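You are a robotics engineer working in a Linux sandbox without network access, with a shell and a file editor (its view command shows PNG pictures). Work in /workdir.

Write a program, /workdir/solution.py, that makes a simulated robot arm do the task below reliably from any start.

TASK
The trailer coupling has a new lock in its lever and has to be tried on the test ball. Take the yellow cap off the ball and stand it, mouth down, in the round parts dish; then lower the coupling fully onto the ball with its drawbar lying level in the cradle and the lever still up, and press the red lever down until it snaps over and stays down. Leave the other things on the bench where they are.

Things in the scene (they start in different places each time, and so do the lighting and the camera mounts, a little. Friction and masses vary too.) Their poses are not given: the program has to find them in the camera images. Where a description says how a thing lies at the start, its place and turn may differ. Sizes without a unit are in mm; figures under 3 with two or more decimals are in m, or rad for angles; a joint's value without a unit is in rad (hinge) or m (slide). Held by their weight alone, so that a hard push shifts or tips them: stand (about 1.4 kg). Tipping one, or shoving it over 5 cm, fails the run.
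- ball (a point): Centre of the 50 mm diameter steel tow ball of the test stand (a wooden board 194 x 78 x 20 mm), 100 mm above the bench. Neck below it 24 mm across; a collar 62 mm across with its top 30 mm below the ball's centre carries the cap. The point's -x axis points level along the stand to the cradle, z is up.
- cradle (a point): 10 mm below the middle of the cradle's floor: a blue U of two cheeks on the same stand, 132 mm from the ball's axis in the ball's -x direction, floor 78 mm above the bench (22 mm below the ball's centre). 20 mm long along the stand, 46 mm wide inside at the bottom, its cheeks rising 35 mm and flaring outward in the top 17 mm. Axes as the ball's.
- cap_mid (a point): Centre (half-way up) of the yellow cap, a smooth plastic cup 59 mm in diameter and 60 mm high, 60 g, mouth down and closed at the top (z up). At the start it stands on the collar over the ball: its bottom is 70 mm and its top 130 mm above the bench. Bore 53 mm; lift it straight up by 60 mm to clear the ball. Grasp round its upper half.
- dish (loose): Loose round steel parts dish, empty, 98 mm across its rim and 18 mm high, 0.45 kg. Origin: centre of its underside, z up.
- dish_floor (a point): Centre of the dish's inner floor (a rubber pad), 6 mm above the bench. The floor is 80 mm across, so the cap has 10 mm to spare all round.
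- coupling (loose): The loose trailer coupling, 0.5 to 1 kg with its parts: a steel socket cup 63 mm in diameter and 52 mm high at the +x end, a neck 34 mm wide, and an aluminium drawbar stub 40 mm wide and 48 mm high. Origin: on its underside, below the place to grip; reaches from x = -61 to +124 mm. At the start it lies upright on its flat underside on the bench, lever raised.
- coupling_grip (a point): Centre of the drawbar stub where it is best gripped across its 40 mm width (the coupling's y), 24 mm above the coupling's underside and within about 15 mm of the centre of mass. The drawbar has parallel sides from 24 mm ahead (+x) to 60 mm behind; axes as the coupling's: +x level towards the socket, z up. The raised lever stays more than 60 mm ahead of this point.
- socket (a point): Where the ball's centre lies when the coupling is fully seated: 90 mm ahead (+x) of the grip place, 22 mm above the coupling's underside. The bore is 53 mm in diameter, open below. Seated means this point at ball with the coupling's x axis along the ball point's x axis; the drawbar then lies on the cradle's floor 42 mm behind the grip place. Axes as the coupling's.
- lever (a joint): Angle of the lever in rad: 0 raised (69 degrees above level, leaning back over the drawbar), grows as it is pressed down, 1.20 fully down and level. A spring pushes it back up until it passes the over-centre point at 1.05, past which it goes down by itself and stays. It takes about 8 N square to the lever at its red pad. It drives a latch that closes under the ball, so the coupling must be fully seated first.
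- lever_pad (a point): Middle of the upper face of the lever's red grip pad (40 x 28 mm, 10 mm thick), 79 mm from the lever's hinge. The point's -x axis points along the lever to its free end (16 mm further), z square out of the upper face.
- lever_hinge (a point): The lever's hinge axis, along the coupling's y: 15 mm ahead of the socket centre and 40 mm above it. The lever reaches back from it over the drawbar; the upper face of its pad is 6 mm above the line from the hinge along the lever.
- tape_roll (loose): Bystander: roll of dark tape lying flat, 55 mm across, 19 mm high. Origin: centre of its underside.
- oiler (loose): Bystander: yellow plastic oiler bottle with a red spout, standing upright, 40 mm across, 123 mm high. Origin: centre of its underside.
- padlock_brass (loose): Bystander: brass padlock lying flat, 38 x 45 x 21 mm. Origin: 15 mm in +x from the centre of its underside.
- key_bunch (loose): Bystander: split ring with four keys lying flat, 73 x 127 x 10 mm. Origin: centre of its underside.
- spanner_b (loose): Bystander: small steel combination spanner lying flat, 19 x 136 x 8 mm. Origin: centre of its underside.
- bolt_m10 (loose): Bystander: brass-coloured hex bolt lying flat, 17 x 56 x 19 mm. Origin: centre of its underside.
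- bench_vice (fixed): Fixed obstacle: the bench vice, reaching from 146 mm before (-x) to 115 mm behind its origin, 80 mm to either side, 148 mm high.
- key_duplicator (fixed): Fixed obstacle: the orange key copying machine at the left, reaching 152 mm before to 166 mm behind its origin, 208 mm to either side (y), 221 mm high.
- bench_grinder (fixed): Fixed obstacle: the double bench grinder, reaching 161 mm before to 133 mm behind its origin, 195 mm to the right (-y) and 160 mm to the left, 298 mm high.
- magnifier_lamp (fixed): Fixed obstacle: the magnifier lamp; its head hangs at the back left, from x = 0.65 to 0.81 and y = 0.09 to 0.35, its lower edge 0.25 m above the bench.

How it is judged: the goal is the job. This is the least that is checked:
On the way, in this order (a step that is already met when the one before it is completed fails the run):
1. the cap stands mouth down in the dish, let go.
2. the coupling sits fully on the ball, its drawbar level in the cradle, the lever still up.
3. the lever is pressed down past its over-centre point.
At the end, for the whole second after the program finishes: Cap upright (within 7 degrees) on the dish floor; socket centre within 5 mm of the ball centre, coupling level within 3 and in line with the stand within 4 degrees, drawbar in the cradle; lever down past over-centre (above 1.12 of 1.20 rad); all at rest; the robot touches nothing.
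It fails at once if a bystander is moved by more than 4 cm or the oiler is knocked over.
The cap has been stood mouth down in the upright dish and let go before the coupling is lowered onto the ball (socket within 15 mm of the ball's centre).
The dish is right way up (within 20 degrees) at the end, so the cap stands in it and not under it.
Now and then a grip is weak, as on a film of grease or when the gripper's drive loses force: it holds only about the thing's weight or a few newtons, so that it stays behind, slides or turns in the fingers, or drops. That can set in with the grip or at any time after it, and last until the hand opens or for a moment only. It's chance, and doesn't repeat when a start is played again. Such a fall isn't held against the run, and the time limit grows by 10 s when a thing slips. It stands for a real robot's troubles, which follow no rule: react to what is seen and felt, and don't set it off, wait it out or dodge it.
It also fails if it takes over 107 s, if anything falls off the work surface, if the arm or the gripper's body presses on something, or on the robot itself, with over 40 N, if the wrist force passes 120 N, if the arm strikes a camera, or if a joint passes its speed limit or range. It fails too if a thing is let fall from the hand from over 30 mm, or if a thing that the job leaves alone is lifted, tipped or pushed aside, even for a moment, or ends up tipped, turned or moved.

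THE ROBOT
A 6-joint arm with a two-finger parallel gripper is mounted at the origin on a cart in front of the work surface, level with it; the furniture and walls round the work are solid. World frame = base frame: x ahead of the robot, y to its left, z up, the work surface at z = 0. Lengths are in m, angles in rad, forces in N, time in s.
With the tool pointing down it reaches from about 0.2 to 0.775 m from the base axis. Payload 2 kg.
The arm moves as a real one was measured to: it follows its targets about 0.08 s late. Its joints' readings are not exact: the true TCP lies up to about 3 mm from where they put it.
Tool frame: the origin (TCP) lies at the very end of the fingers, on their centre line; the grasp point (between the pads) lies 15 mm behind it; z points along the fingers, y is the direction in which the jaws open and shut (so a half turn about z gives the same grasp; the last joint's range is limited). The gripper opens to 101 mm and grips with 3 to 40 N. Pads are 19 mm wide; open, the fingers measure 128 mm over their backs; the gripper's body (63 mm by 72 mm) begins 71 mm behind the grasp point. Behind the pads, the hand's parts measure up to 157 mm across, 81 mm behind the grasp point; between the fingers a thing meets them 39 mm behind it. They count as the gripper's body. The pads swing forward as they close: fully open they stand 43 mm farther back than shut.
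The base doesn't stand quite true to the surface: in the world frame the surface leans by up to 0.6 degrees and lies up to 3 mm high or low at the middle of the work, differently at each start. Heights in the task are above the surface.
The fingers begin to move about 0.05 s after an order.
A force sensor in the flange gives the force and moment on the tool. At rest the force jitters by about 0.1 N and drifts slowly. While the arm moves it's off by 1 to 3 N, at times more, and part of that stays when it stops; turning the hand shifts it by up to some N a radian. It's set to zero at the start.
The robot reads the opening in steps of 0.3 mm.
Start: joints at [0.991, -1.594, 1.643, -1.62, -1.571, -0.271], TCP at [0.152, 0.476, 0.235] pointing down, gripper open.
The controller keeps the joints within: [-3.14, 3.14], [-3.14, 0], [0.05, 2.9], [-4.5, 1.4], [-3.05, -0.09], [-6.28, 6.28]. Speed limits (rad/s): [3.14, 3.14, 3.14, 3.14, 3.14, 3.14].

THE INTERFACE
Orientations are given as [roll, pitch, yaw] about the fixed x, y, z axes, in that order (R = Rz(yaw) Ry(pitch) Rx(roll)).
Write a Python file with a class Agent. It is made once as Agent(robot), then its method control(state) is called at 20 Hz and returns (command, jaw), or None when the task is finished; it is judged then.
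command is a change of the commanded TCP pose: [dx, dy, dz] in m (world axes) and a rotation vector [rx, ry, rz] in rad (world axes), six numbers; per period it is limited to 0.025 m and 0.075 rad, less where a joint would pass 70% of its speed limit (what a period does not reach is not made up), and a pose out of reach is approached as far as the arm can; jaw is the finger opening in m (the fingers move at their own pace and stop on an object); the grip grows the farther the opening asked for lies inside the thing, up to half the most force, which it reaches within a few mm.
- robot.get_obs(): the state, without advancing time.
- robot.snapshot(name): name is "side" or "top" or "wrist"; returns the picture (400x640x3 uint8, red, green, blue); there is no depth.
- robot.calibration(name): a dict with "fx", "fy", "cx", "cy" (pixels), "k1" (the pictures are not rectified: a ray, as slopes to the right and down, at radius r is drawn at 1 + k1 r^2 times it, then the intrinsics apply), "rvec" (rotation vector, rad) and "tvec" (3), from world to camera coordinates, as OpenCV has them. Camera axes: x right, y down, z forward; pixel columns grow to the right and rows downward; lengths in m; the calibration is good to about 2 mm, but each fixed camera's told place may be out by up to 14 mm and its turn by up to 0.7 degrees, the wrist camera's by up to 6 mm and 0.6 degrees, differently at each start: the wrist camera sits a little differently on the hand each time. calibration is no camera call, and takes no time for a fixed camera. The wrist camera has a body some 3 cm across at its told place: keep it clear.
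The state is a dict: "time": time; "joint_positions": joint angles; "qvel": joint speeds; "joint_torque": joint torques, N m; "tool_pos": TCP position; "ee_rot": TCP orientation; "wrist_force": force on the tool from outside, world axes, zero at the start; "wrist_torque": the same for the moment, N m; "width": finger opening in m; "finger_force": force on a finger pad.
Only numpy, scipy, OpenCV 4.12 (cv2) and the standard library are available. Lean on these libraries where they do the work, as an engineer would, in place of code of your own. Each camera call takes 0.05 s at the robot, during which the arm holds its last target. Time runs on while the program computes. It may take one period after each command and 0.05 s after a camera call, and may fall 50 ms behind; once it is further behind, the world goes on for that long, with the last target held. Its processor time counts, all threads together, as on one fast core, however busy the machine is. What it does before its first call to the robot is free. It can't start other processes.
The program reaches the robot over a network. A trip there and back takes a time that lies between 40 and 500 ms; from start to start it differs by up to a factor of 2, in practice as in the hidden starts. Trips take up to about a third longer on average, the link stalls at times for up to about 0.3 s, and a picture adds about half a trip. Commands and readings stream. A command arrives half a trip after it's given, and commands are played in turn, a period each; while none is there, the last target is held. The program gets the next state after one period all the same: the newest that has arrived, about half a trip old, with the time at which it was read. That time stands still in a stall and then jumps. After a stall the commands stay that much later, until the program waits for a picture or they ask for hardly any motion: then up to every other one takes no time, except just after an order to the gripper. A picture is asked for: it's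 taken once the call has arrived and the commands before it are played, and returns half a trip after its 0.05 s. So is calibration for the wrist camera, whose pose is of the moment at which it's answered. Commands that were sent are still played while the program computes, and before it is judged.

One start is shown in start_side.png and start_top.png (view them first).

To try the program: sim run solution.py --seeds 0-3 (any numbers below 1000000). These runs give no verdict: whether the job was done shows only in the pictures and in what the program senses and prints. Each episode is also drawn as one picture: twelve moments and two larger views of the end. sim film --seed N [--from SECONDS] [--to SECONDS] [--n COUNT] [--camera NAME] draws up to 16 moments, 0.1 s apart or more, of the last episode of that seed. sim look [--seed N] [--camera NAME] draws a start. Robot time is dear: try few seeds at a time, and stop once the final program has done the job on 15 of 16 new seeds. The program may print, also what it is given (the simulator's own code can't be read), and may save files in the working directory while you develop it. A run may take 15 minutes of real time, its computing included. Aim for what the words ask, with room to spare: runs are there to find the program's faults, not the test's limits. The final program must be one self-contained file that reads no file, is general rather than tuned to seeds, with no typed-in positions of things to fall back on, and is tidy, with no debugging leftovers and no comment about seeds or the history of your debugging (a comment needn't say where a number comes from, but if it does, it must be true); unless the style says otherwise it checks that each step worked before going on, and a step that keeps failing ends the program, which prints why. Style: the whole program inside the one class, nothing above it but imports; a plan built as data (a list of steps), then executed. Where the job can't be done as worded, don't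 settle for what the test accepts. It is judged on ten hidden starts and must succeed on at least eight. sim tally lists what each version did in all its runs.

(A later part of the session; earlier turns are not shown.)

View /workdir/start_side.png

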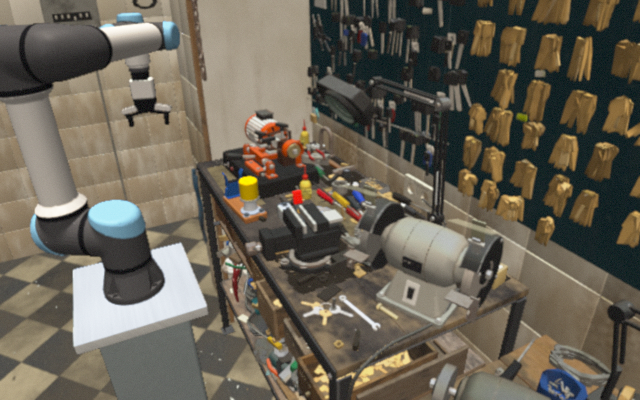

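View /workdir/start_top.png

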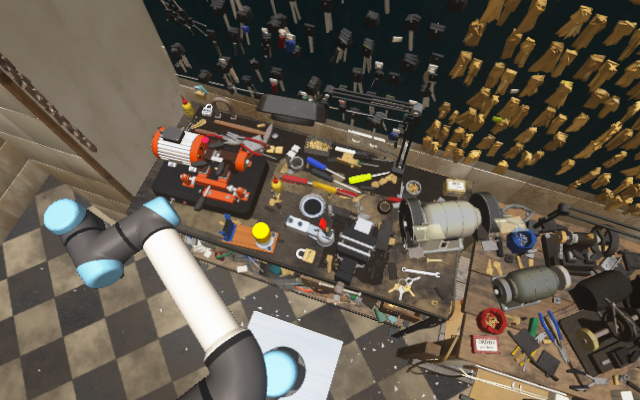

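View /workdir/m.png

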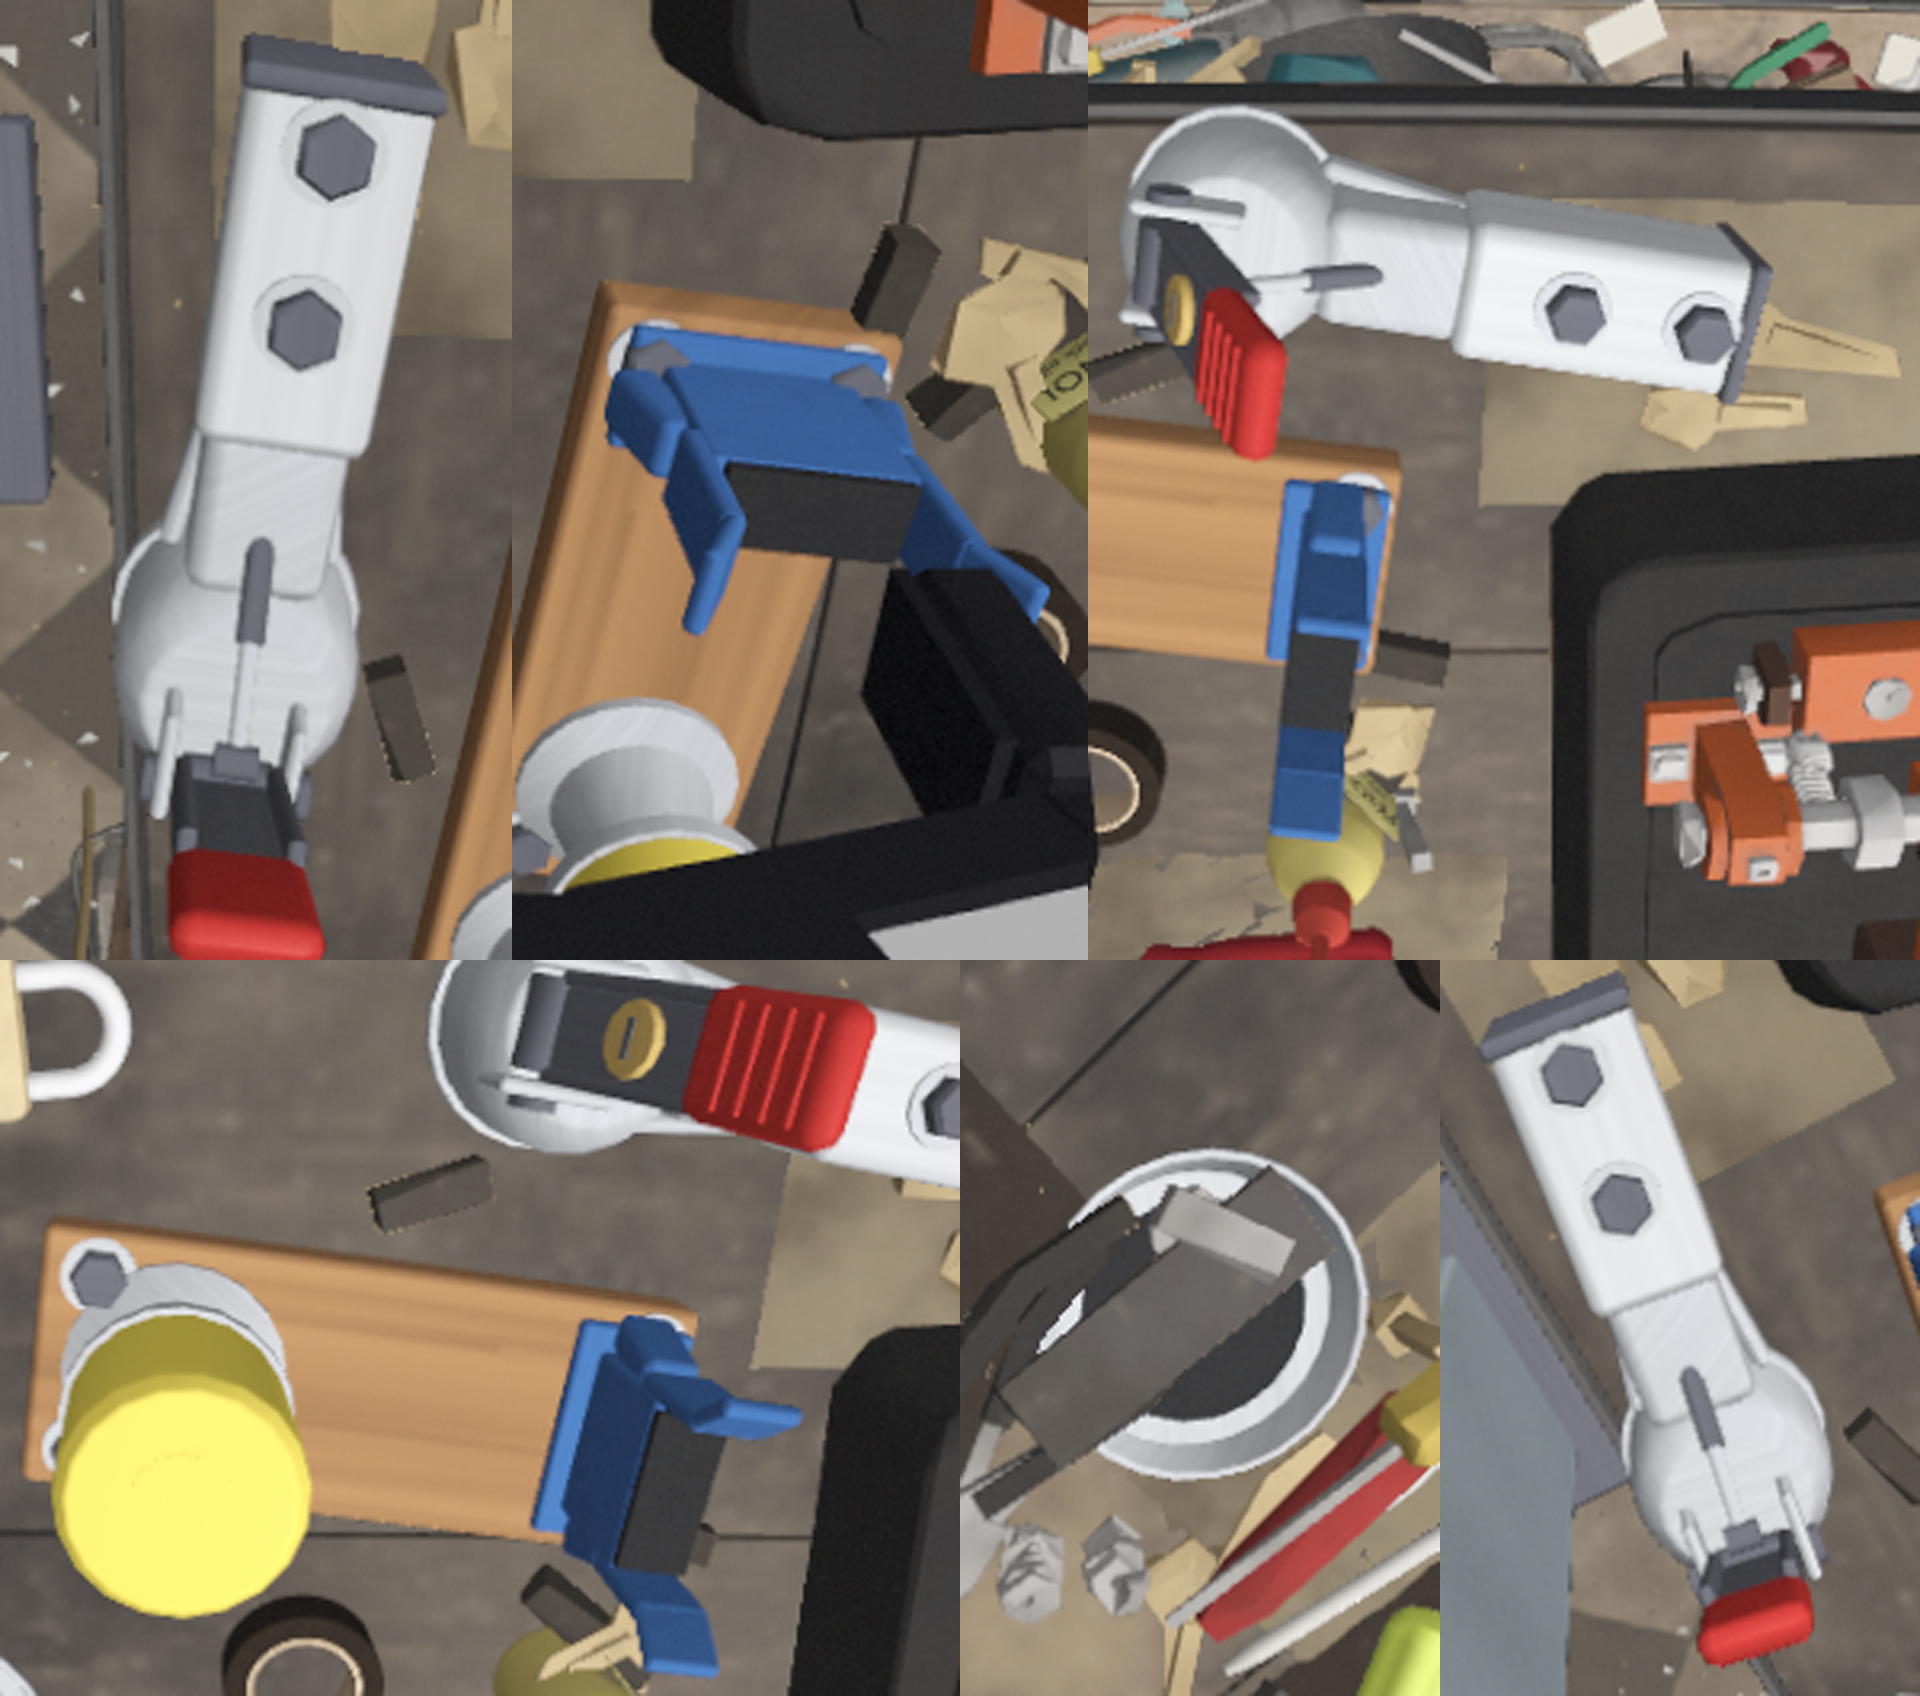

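```bash
cd /workdir; cat > dev/ba.py <<'E'
import cv2,numpy as np,pickle,itertools
from scipy.spatial.transform import Rotation as R
from scipy.optimize import least_squares
def load(f,sel):
    d=pickle.load(open(f,'rb'));V=[d['v'][i] for i in sel];c=V[0][1]
    K=np.array([[c['fx'],0,c['cx']],[0,c['fy'],c['cy']],[0,0,1]]);D=np.array([c['k1'],0,0,0])
    return V,K,D
def cam(v,m):
    c=v[1];Rc=R.from_rotvec(c['rvec']).as_matrix().T;p=-Rc@c['tvec'];Rt=R.from_euler('xyz',v[2]['ee_rot']).as_matrix()
    return Rc@R.from_rotvec(m[3:]).as_matrix(),p+Rt@m[:3]
def ba(V,K,D):
    s=cv2.SIFT_create(contrastThreshold=.02);mask=np.full((400,640),255,np.uint8);mask[270:]=0
    F=[s.detectAndCompute(cv2.cvtColor(v[0],cv2.COLOR_RGB2GRAY),mask) for v in V];M=[]
    for i,j in itertools.combinations(range(len(V)),2):
        m=[a for a,b in cv2.BFMatcher().knnMatch(F[i][1],F[j][1],2) if a.distance<.7*b.distance]
        if len(m)<5: continue
        u=[np.c_[cv2.undistortPoints(np.array([F[k][0][getattr(a,n)].pt for a in m])[:,None]-.25,K,D)[:,0],np.ones(len(m))] for k,n in((i,'queryIdx'),(j,'trainIdx'))]
        M.append((i,j,*u))
    def res(m):
        C=[cam(v,m) for v in V];r=[]
        for i,j,a,b in M:
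            a=a@C[i][0].T;b=b@C[j][0].T;t=C[j][1]-C[i][1];n=np.cross(a,t);n2=np.cross(b,t)
            r.append(427*(n*b).sum(1)/np.sqrt((n**2).sum(1)+(n2**2).sum(1)))
        return np.r_[np.concatenate(r),m/.01]
    m=np.zeros(6)
    for f in(5,1,.4): o=least_squares(res,m,loss='cauchy',f_scale=f,x_scale=.01);m=o.x
    print(m.round(5),len(o.fun),np.median(abs(o.fun)));return m
if __name__=='__main__':
    V,K,D=load('data/a11.pk',range(6,17));m=ba(V,K,D)
    def tri(obs):
        A=np.zeros((3,3));b=np.zeros(3)
        for i,u,v in obs:
            Rc,p=cam(V[i-6],m);d=Rc@np.r_[cv2.undistortPoints(np.array([[[u,v]]],float),K,D)[0,0],1];d/=np.linalg.norm(d);Q=np.eye(3)-np.outer(d,d);A+=Q;b+=Q@p
        return np.linalg.solve(A,b)
    f=lambda X,Y,x0,y0,ox,oy:((X-ox+.5)/3.2-.5+x0,(Y-oy+.5)/3.2-.5+y0)
    b1=tri([(16,*f(336,157,240,50,0,0)),(8,*f(1704,335,230,50,1088,0)),(15,*f(1571,1075,270,50,1440,960))])
    b2=tri([(16,*f(305,330,240,50,0,0)),(8,*f(1576,315,230,50,1088,0)),(15,*f(1622,1205,270,50,1440,960))])
    print(b1,b2,np.linalg.norm(b1-b2))
    pickle.dump((m,b1,b2),open('data/m11.pk','wb'))
E
python3 dev/ba.py
```

```text
[ 3.49e-03 -1.37e-03  1.00e-05  3.06e-03 -5.46e-03 -3.10e-03] 2951 0.41272797240833703
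[0.37983107 0.32591623 0.04849623] [0.3742853  0.28951237 0.04915884] 0.03682982327452195
```

```bash
cd /workdir; cat > dev/meas.py <<'E'
import sys;sys.path.insert(0,'dev')
from ba import *
V,K,D=load('data/a11.pk',range(17));m,b1,b2=pickle.load(open('data/m11.pk','rb'))
def ortho(i,o,yaw,z,xr,yr,s=4):
    X,Y=np.meshgrid(np.arange(*xr,1/s),np.arange(*yr,1/s));P=np.stack([X,Y,0*X+z],-1).reshape(-1,3)/1e3
    P=R.from_euler('z',yaw).apply(P)+o;Rc,p=cam(V[i],m)
    uv=cv2.projectPoints((P-p)@Rc,np.zeros(3),np.zeros(3),K,D)[0].reshape(*X.shape,2).astype(np.float32)
    im=cv2.remap(V[i][0][...,::-1].copy(),uv,None,cv2.INTER_CUBIC)
    for x in range(xr[0],xr[1],10):
        for y in range(yr[0],yr[1],10): cv2.circle(im,((x-xr[0])*s,(y-yr[0])*s),2 if x*y else 3,(0,255,0) if x*y else (0,0,255),-1)
    cv2.putText(im,f'v{i} z{z}',(5,15),0,.6,(0,255,255),2);return im
yaw=np.arctan2(*(b2-b1)[1::-1]);o=np.r_[b2[:2]+.012*np.array([np.cos(yaw),np.sin(yaw)]),-.002]
a=[ortho(i,o,yaw,z,(-80,150),(-50,50)) for i,z in((16,48),(8,48),(16,2),(8,2),(6,51),(15,51),(9,2),(7,2))]
cv2.imwrite('m.png',np.vstack([np.hstack(a[i:i+2]) for i in (0,2,4,6)]))
def tri(obs):
    A=np.zeros((3,3));b=np.zeros(3)
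    for i,u,v in obs:
        Rc,p=cam(V[i],m);d=Rc@np.r_[cv2.undistortPoints(np.array([[[u,v]]],float),K,D)[0,0],1];d/=np.linalg.norm(d);Q=np.eye(3)-np.outer(d,d);A+=Q;b+=Q@p
    return np.linalg.solve(A,b)
c=tri([(9,326.5,167),(10,336,175),(11,255,197),(14,357,168)]);print(c,yaw)
o=np.r_[c[:2],-.002];yaw=np.radians(-99)
a=[ortho(i,o,yaw,z,(-170,60),(-50,50)) for i,z in((9,20),(8,20),(6,20),(12,20),(9,78),(6,78),(9,130),(11,130))]
cv2.imwrite('m2.png',np.vstack([np.hstack(a[i:i+2]) for i in (0,2,4,6)]))
E
python3 dev/meas.py
```

View /workdir/m.png

View /workdir/m2.png

```text
[0.4561399  0.08891966 0.11890929] -1.7219740118120774
```

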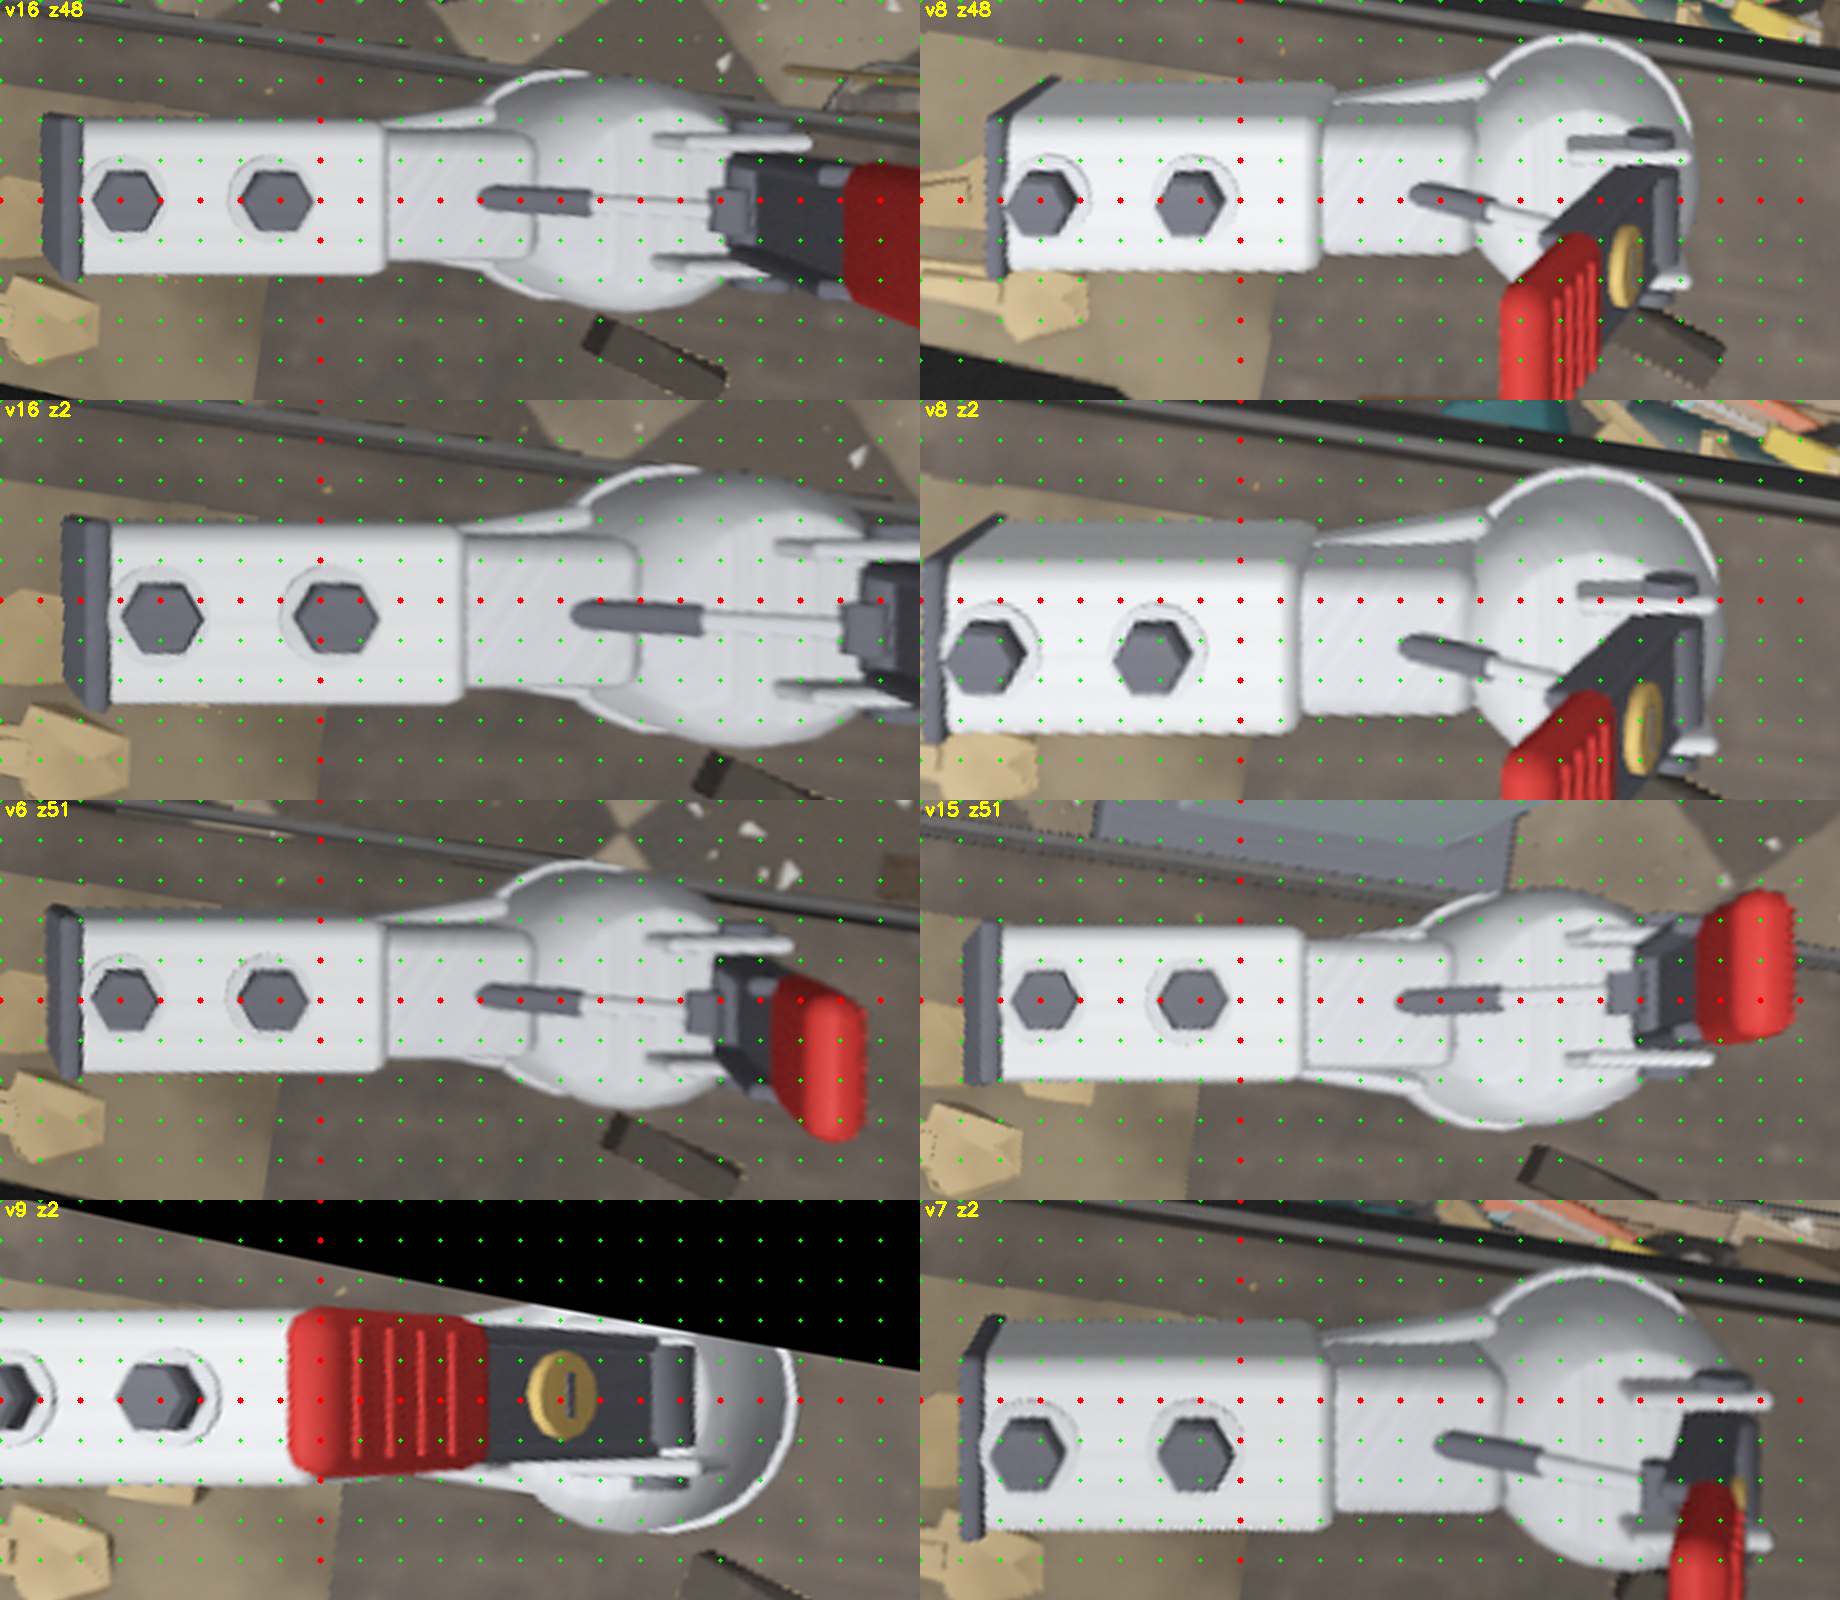

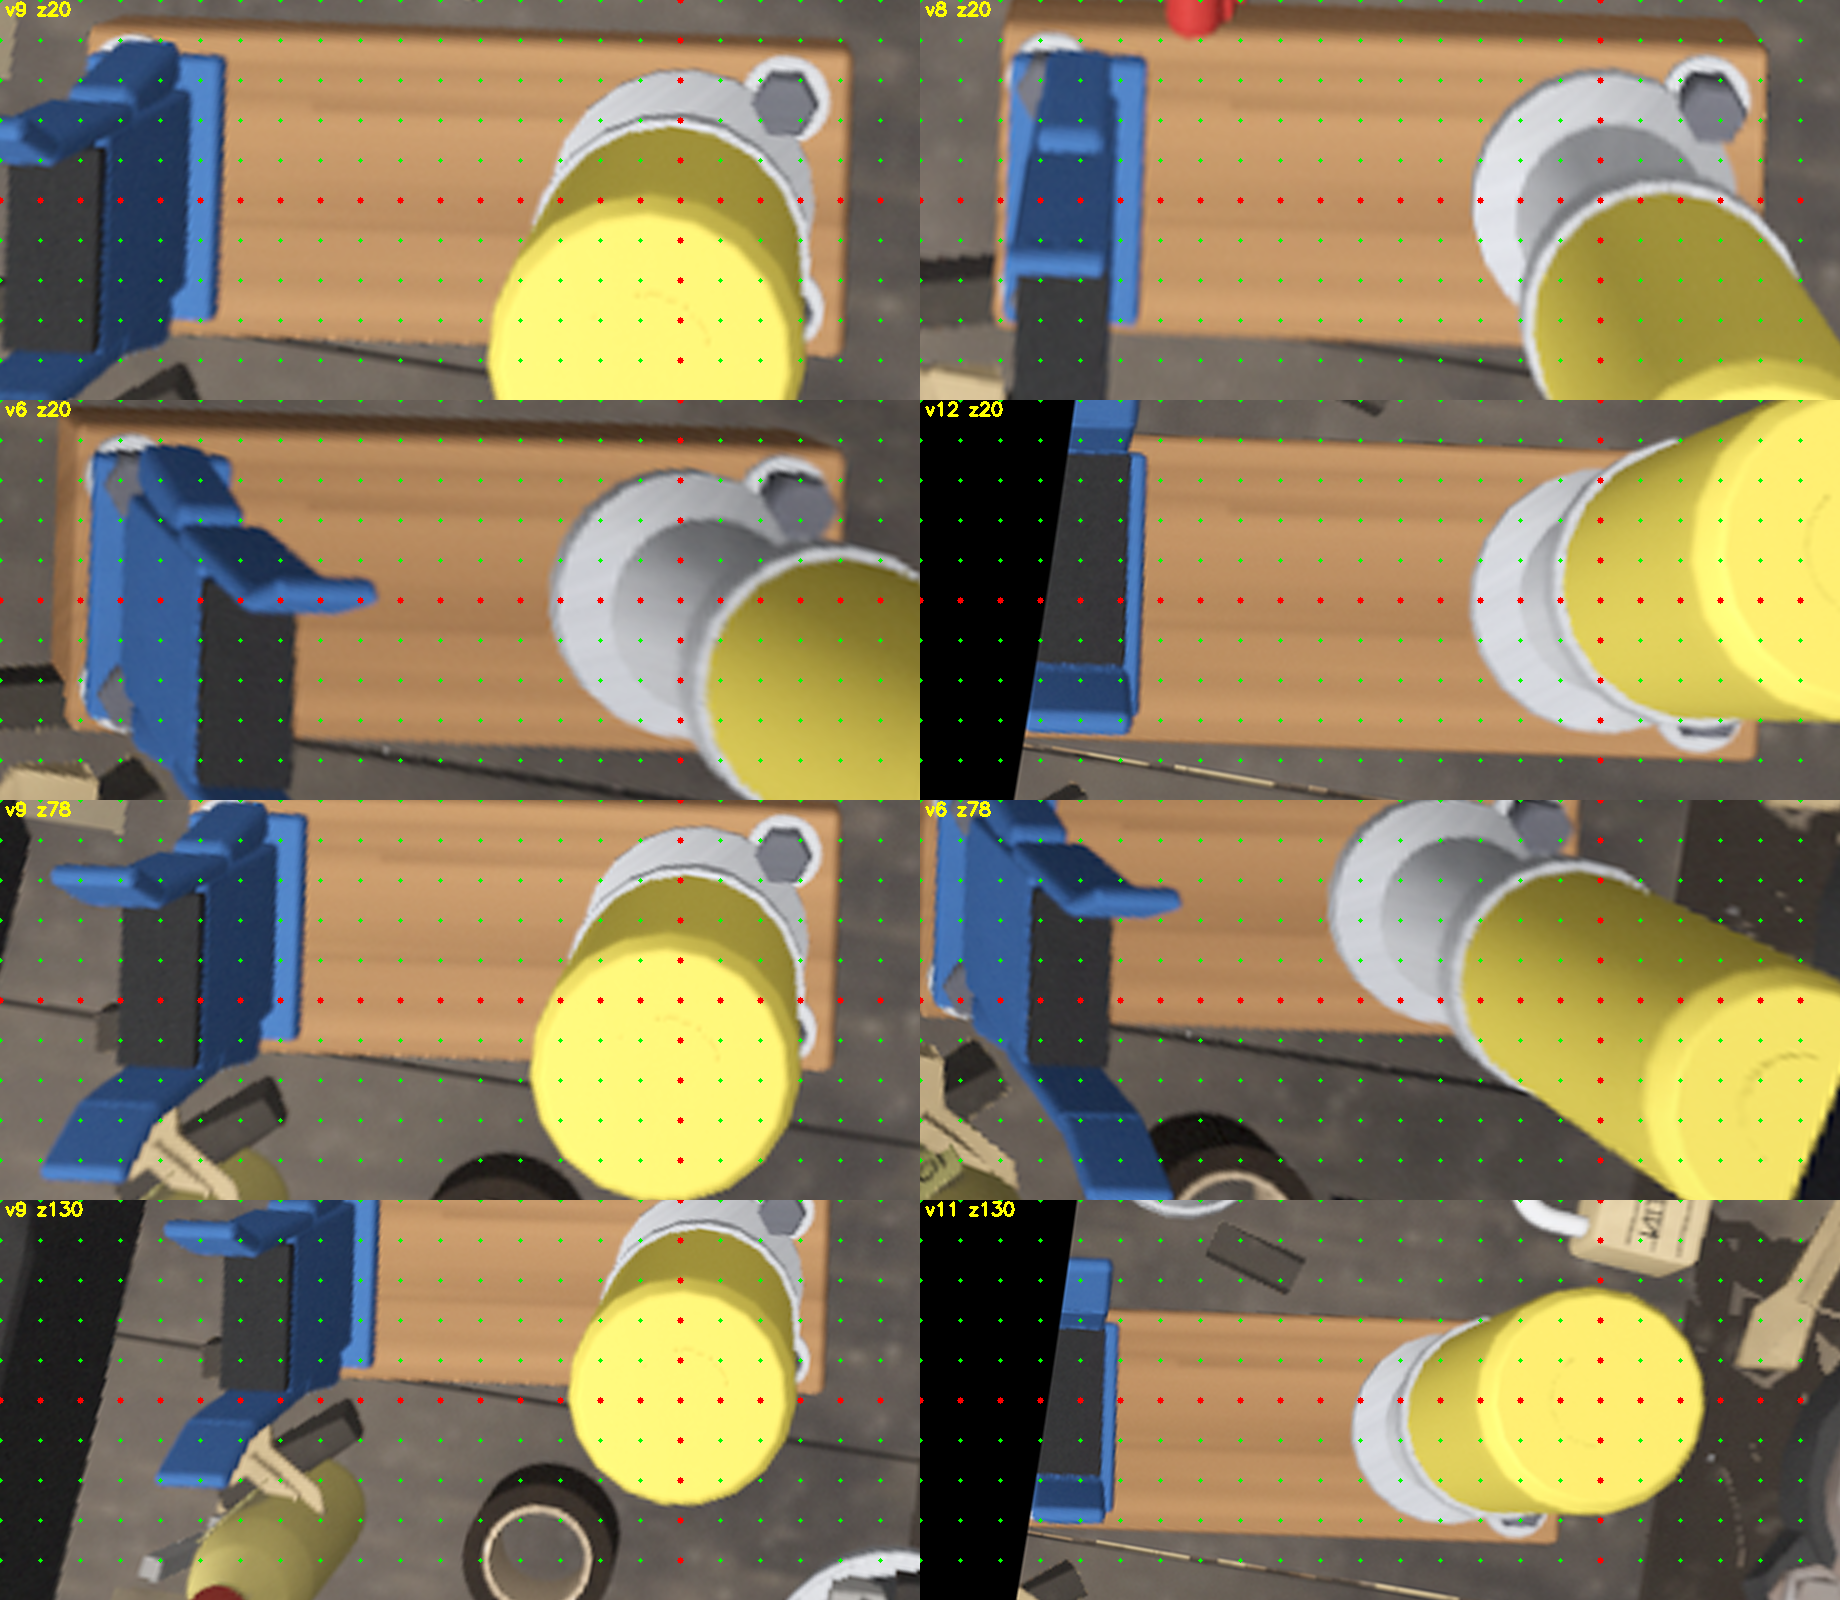

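```bash
cd /workdir; cat > dev/fing.py <<'E'
import sys;sys.path.insert(0,'dev')
from ba import *
V,K,D=load('data/a11.pk',range(17));m,b1,b2=pickle.load(open('data/m11.pk','rb'))
out=[]
for i,back in((0,43),(3,5)):
    im=cv2.resize(((V[i][0][200:400,80:640,::-1]/255.)**.5*255).astype(np.uint8),None,fx=3.4,fy=3.4,interpolation=cv2.INTER_CUBIC)
    o=V[i][2];w=o['width']*500;Rt=R.from_euler('xyz',o['ee_rot']);Rc,p=cam(V[i],m+[0,0,.0,0,0,0])
    for s in(1,-1):
        P=np.array([[x,s*y,-back-z] for x in(-9.5,9.5) for y in(w,w+13.5) for z in(0,30)])/1e3
        uv=cv2.projectPoints((Rt.apply(P)+o['tool_pos']-p)@Rc,np.zeros(3),np.zeros(3),K,D)[0][:,0]
        for q in uv: cv2.circle(im,tuple(((q-[80,200]+.5)*3.4).astype(int).tolist()),2,(0,255,0),-1)
    out.append(im)
cv2.imwrite('m.png',np.vstack(out))
h=lambda im,u,v:(im[v,u].tolist(),cv2.cvtColor(im,cv2.COLOR_RGB2HSV)[v,u].tolist())
im=V[9][0]
for n,u,v in(('cap',326,167),('capside',326,120),('wood',400,130),('blue',455,125),('blue',480,210),('red',515,30),('metal',550,40),('bench',220,120),('tan',590,100),('padlock',255,30),('oiler',445,235),('orange',600,215),('rim',280,250)): print(n,h(im,u,v))
im=pickle.load(open('data/a11.pk','rb'))['top']
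for n,u,v in(('cap',302,229),('wood',283,226),('blue',271,217),('red',261,243),('metal',240,244),('bench',290,250)): print(n,h(im,u,v))
E
python3 dev/fing.py
```

View /workdir/m.png

```text
cap ([255, 248, 124], [28, 131, 255])
capside ([158, 144, 57], [26, 163, 158])
wood ([201, 154, 109], [15, 117, 201])
blue ([84, 135, 202], [107, 149, 202])
blue ([51, 83, 132], [108, 156, 132])
red ([122, 33, 30], [1, 192, 122])
metal ([237, 239, 241], [105, 4, 241])
bench ([68, 60, 54], [13, 53, 68])
tan ([162, 145, 118], [18, 69, 162])
padlock ([242, 223, 183], [20, 62, 242])
oiler ([146, 133, 78], [24, 119, 146])
orange ([99, 98, 98], [0, 3, 99])
rim ([192, 193, 197], [114, 6, 197])
cap ([255, 254, 0], [30, 255, 255])
wood ([228, 149, 71], [15, 176, 228])
blue ([45, 44, 44], [0, 6, 45])
red ([190, 24, 20], [1, 228, 190])
metal ([248, 248, 250], [120, 2, 250])
bench ([118, 101, 87], [14, 67, 118])
```

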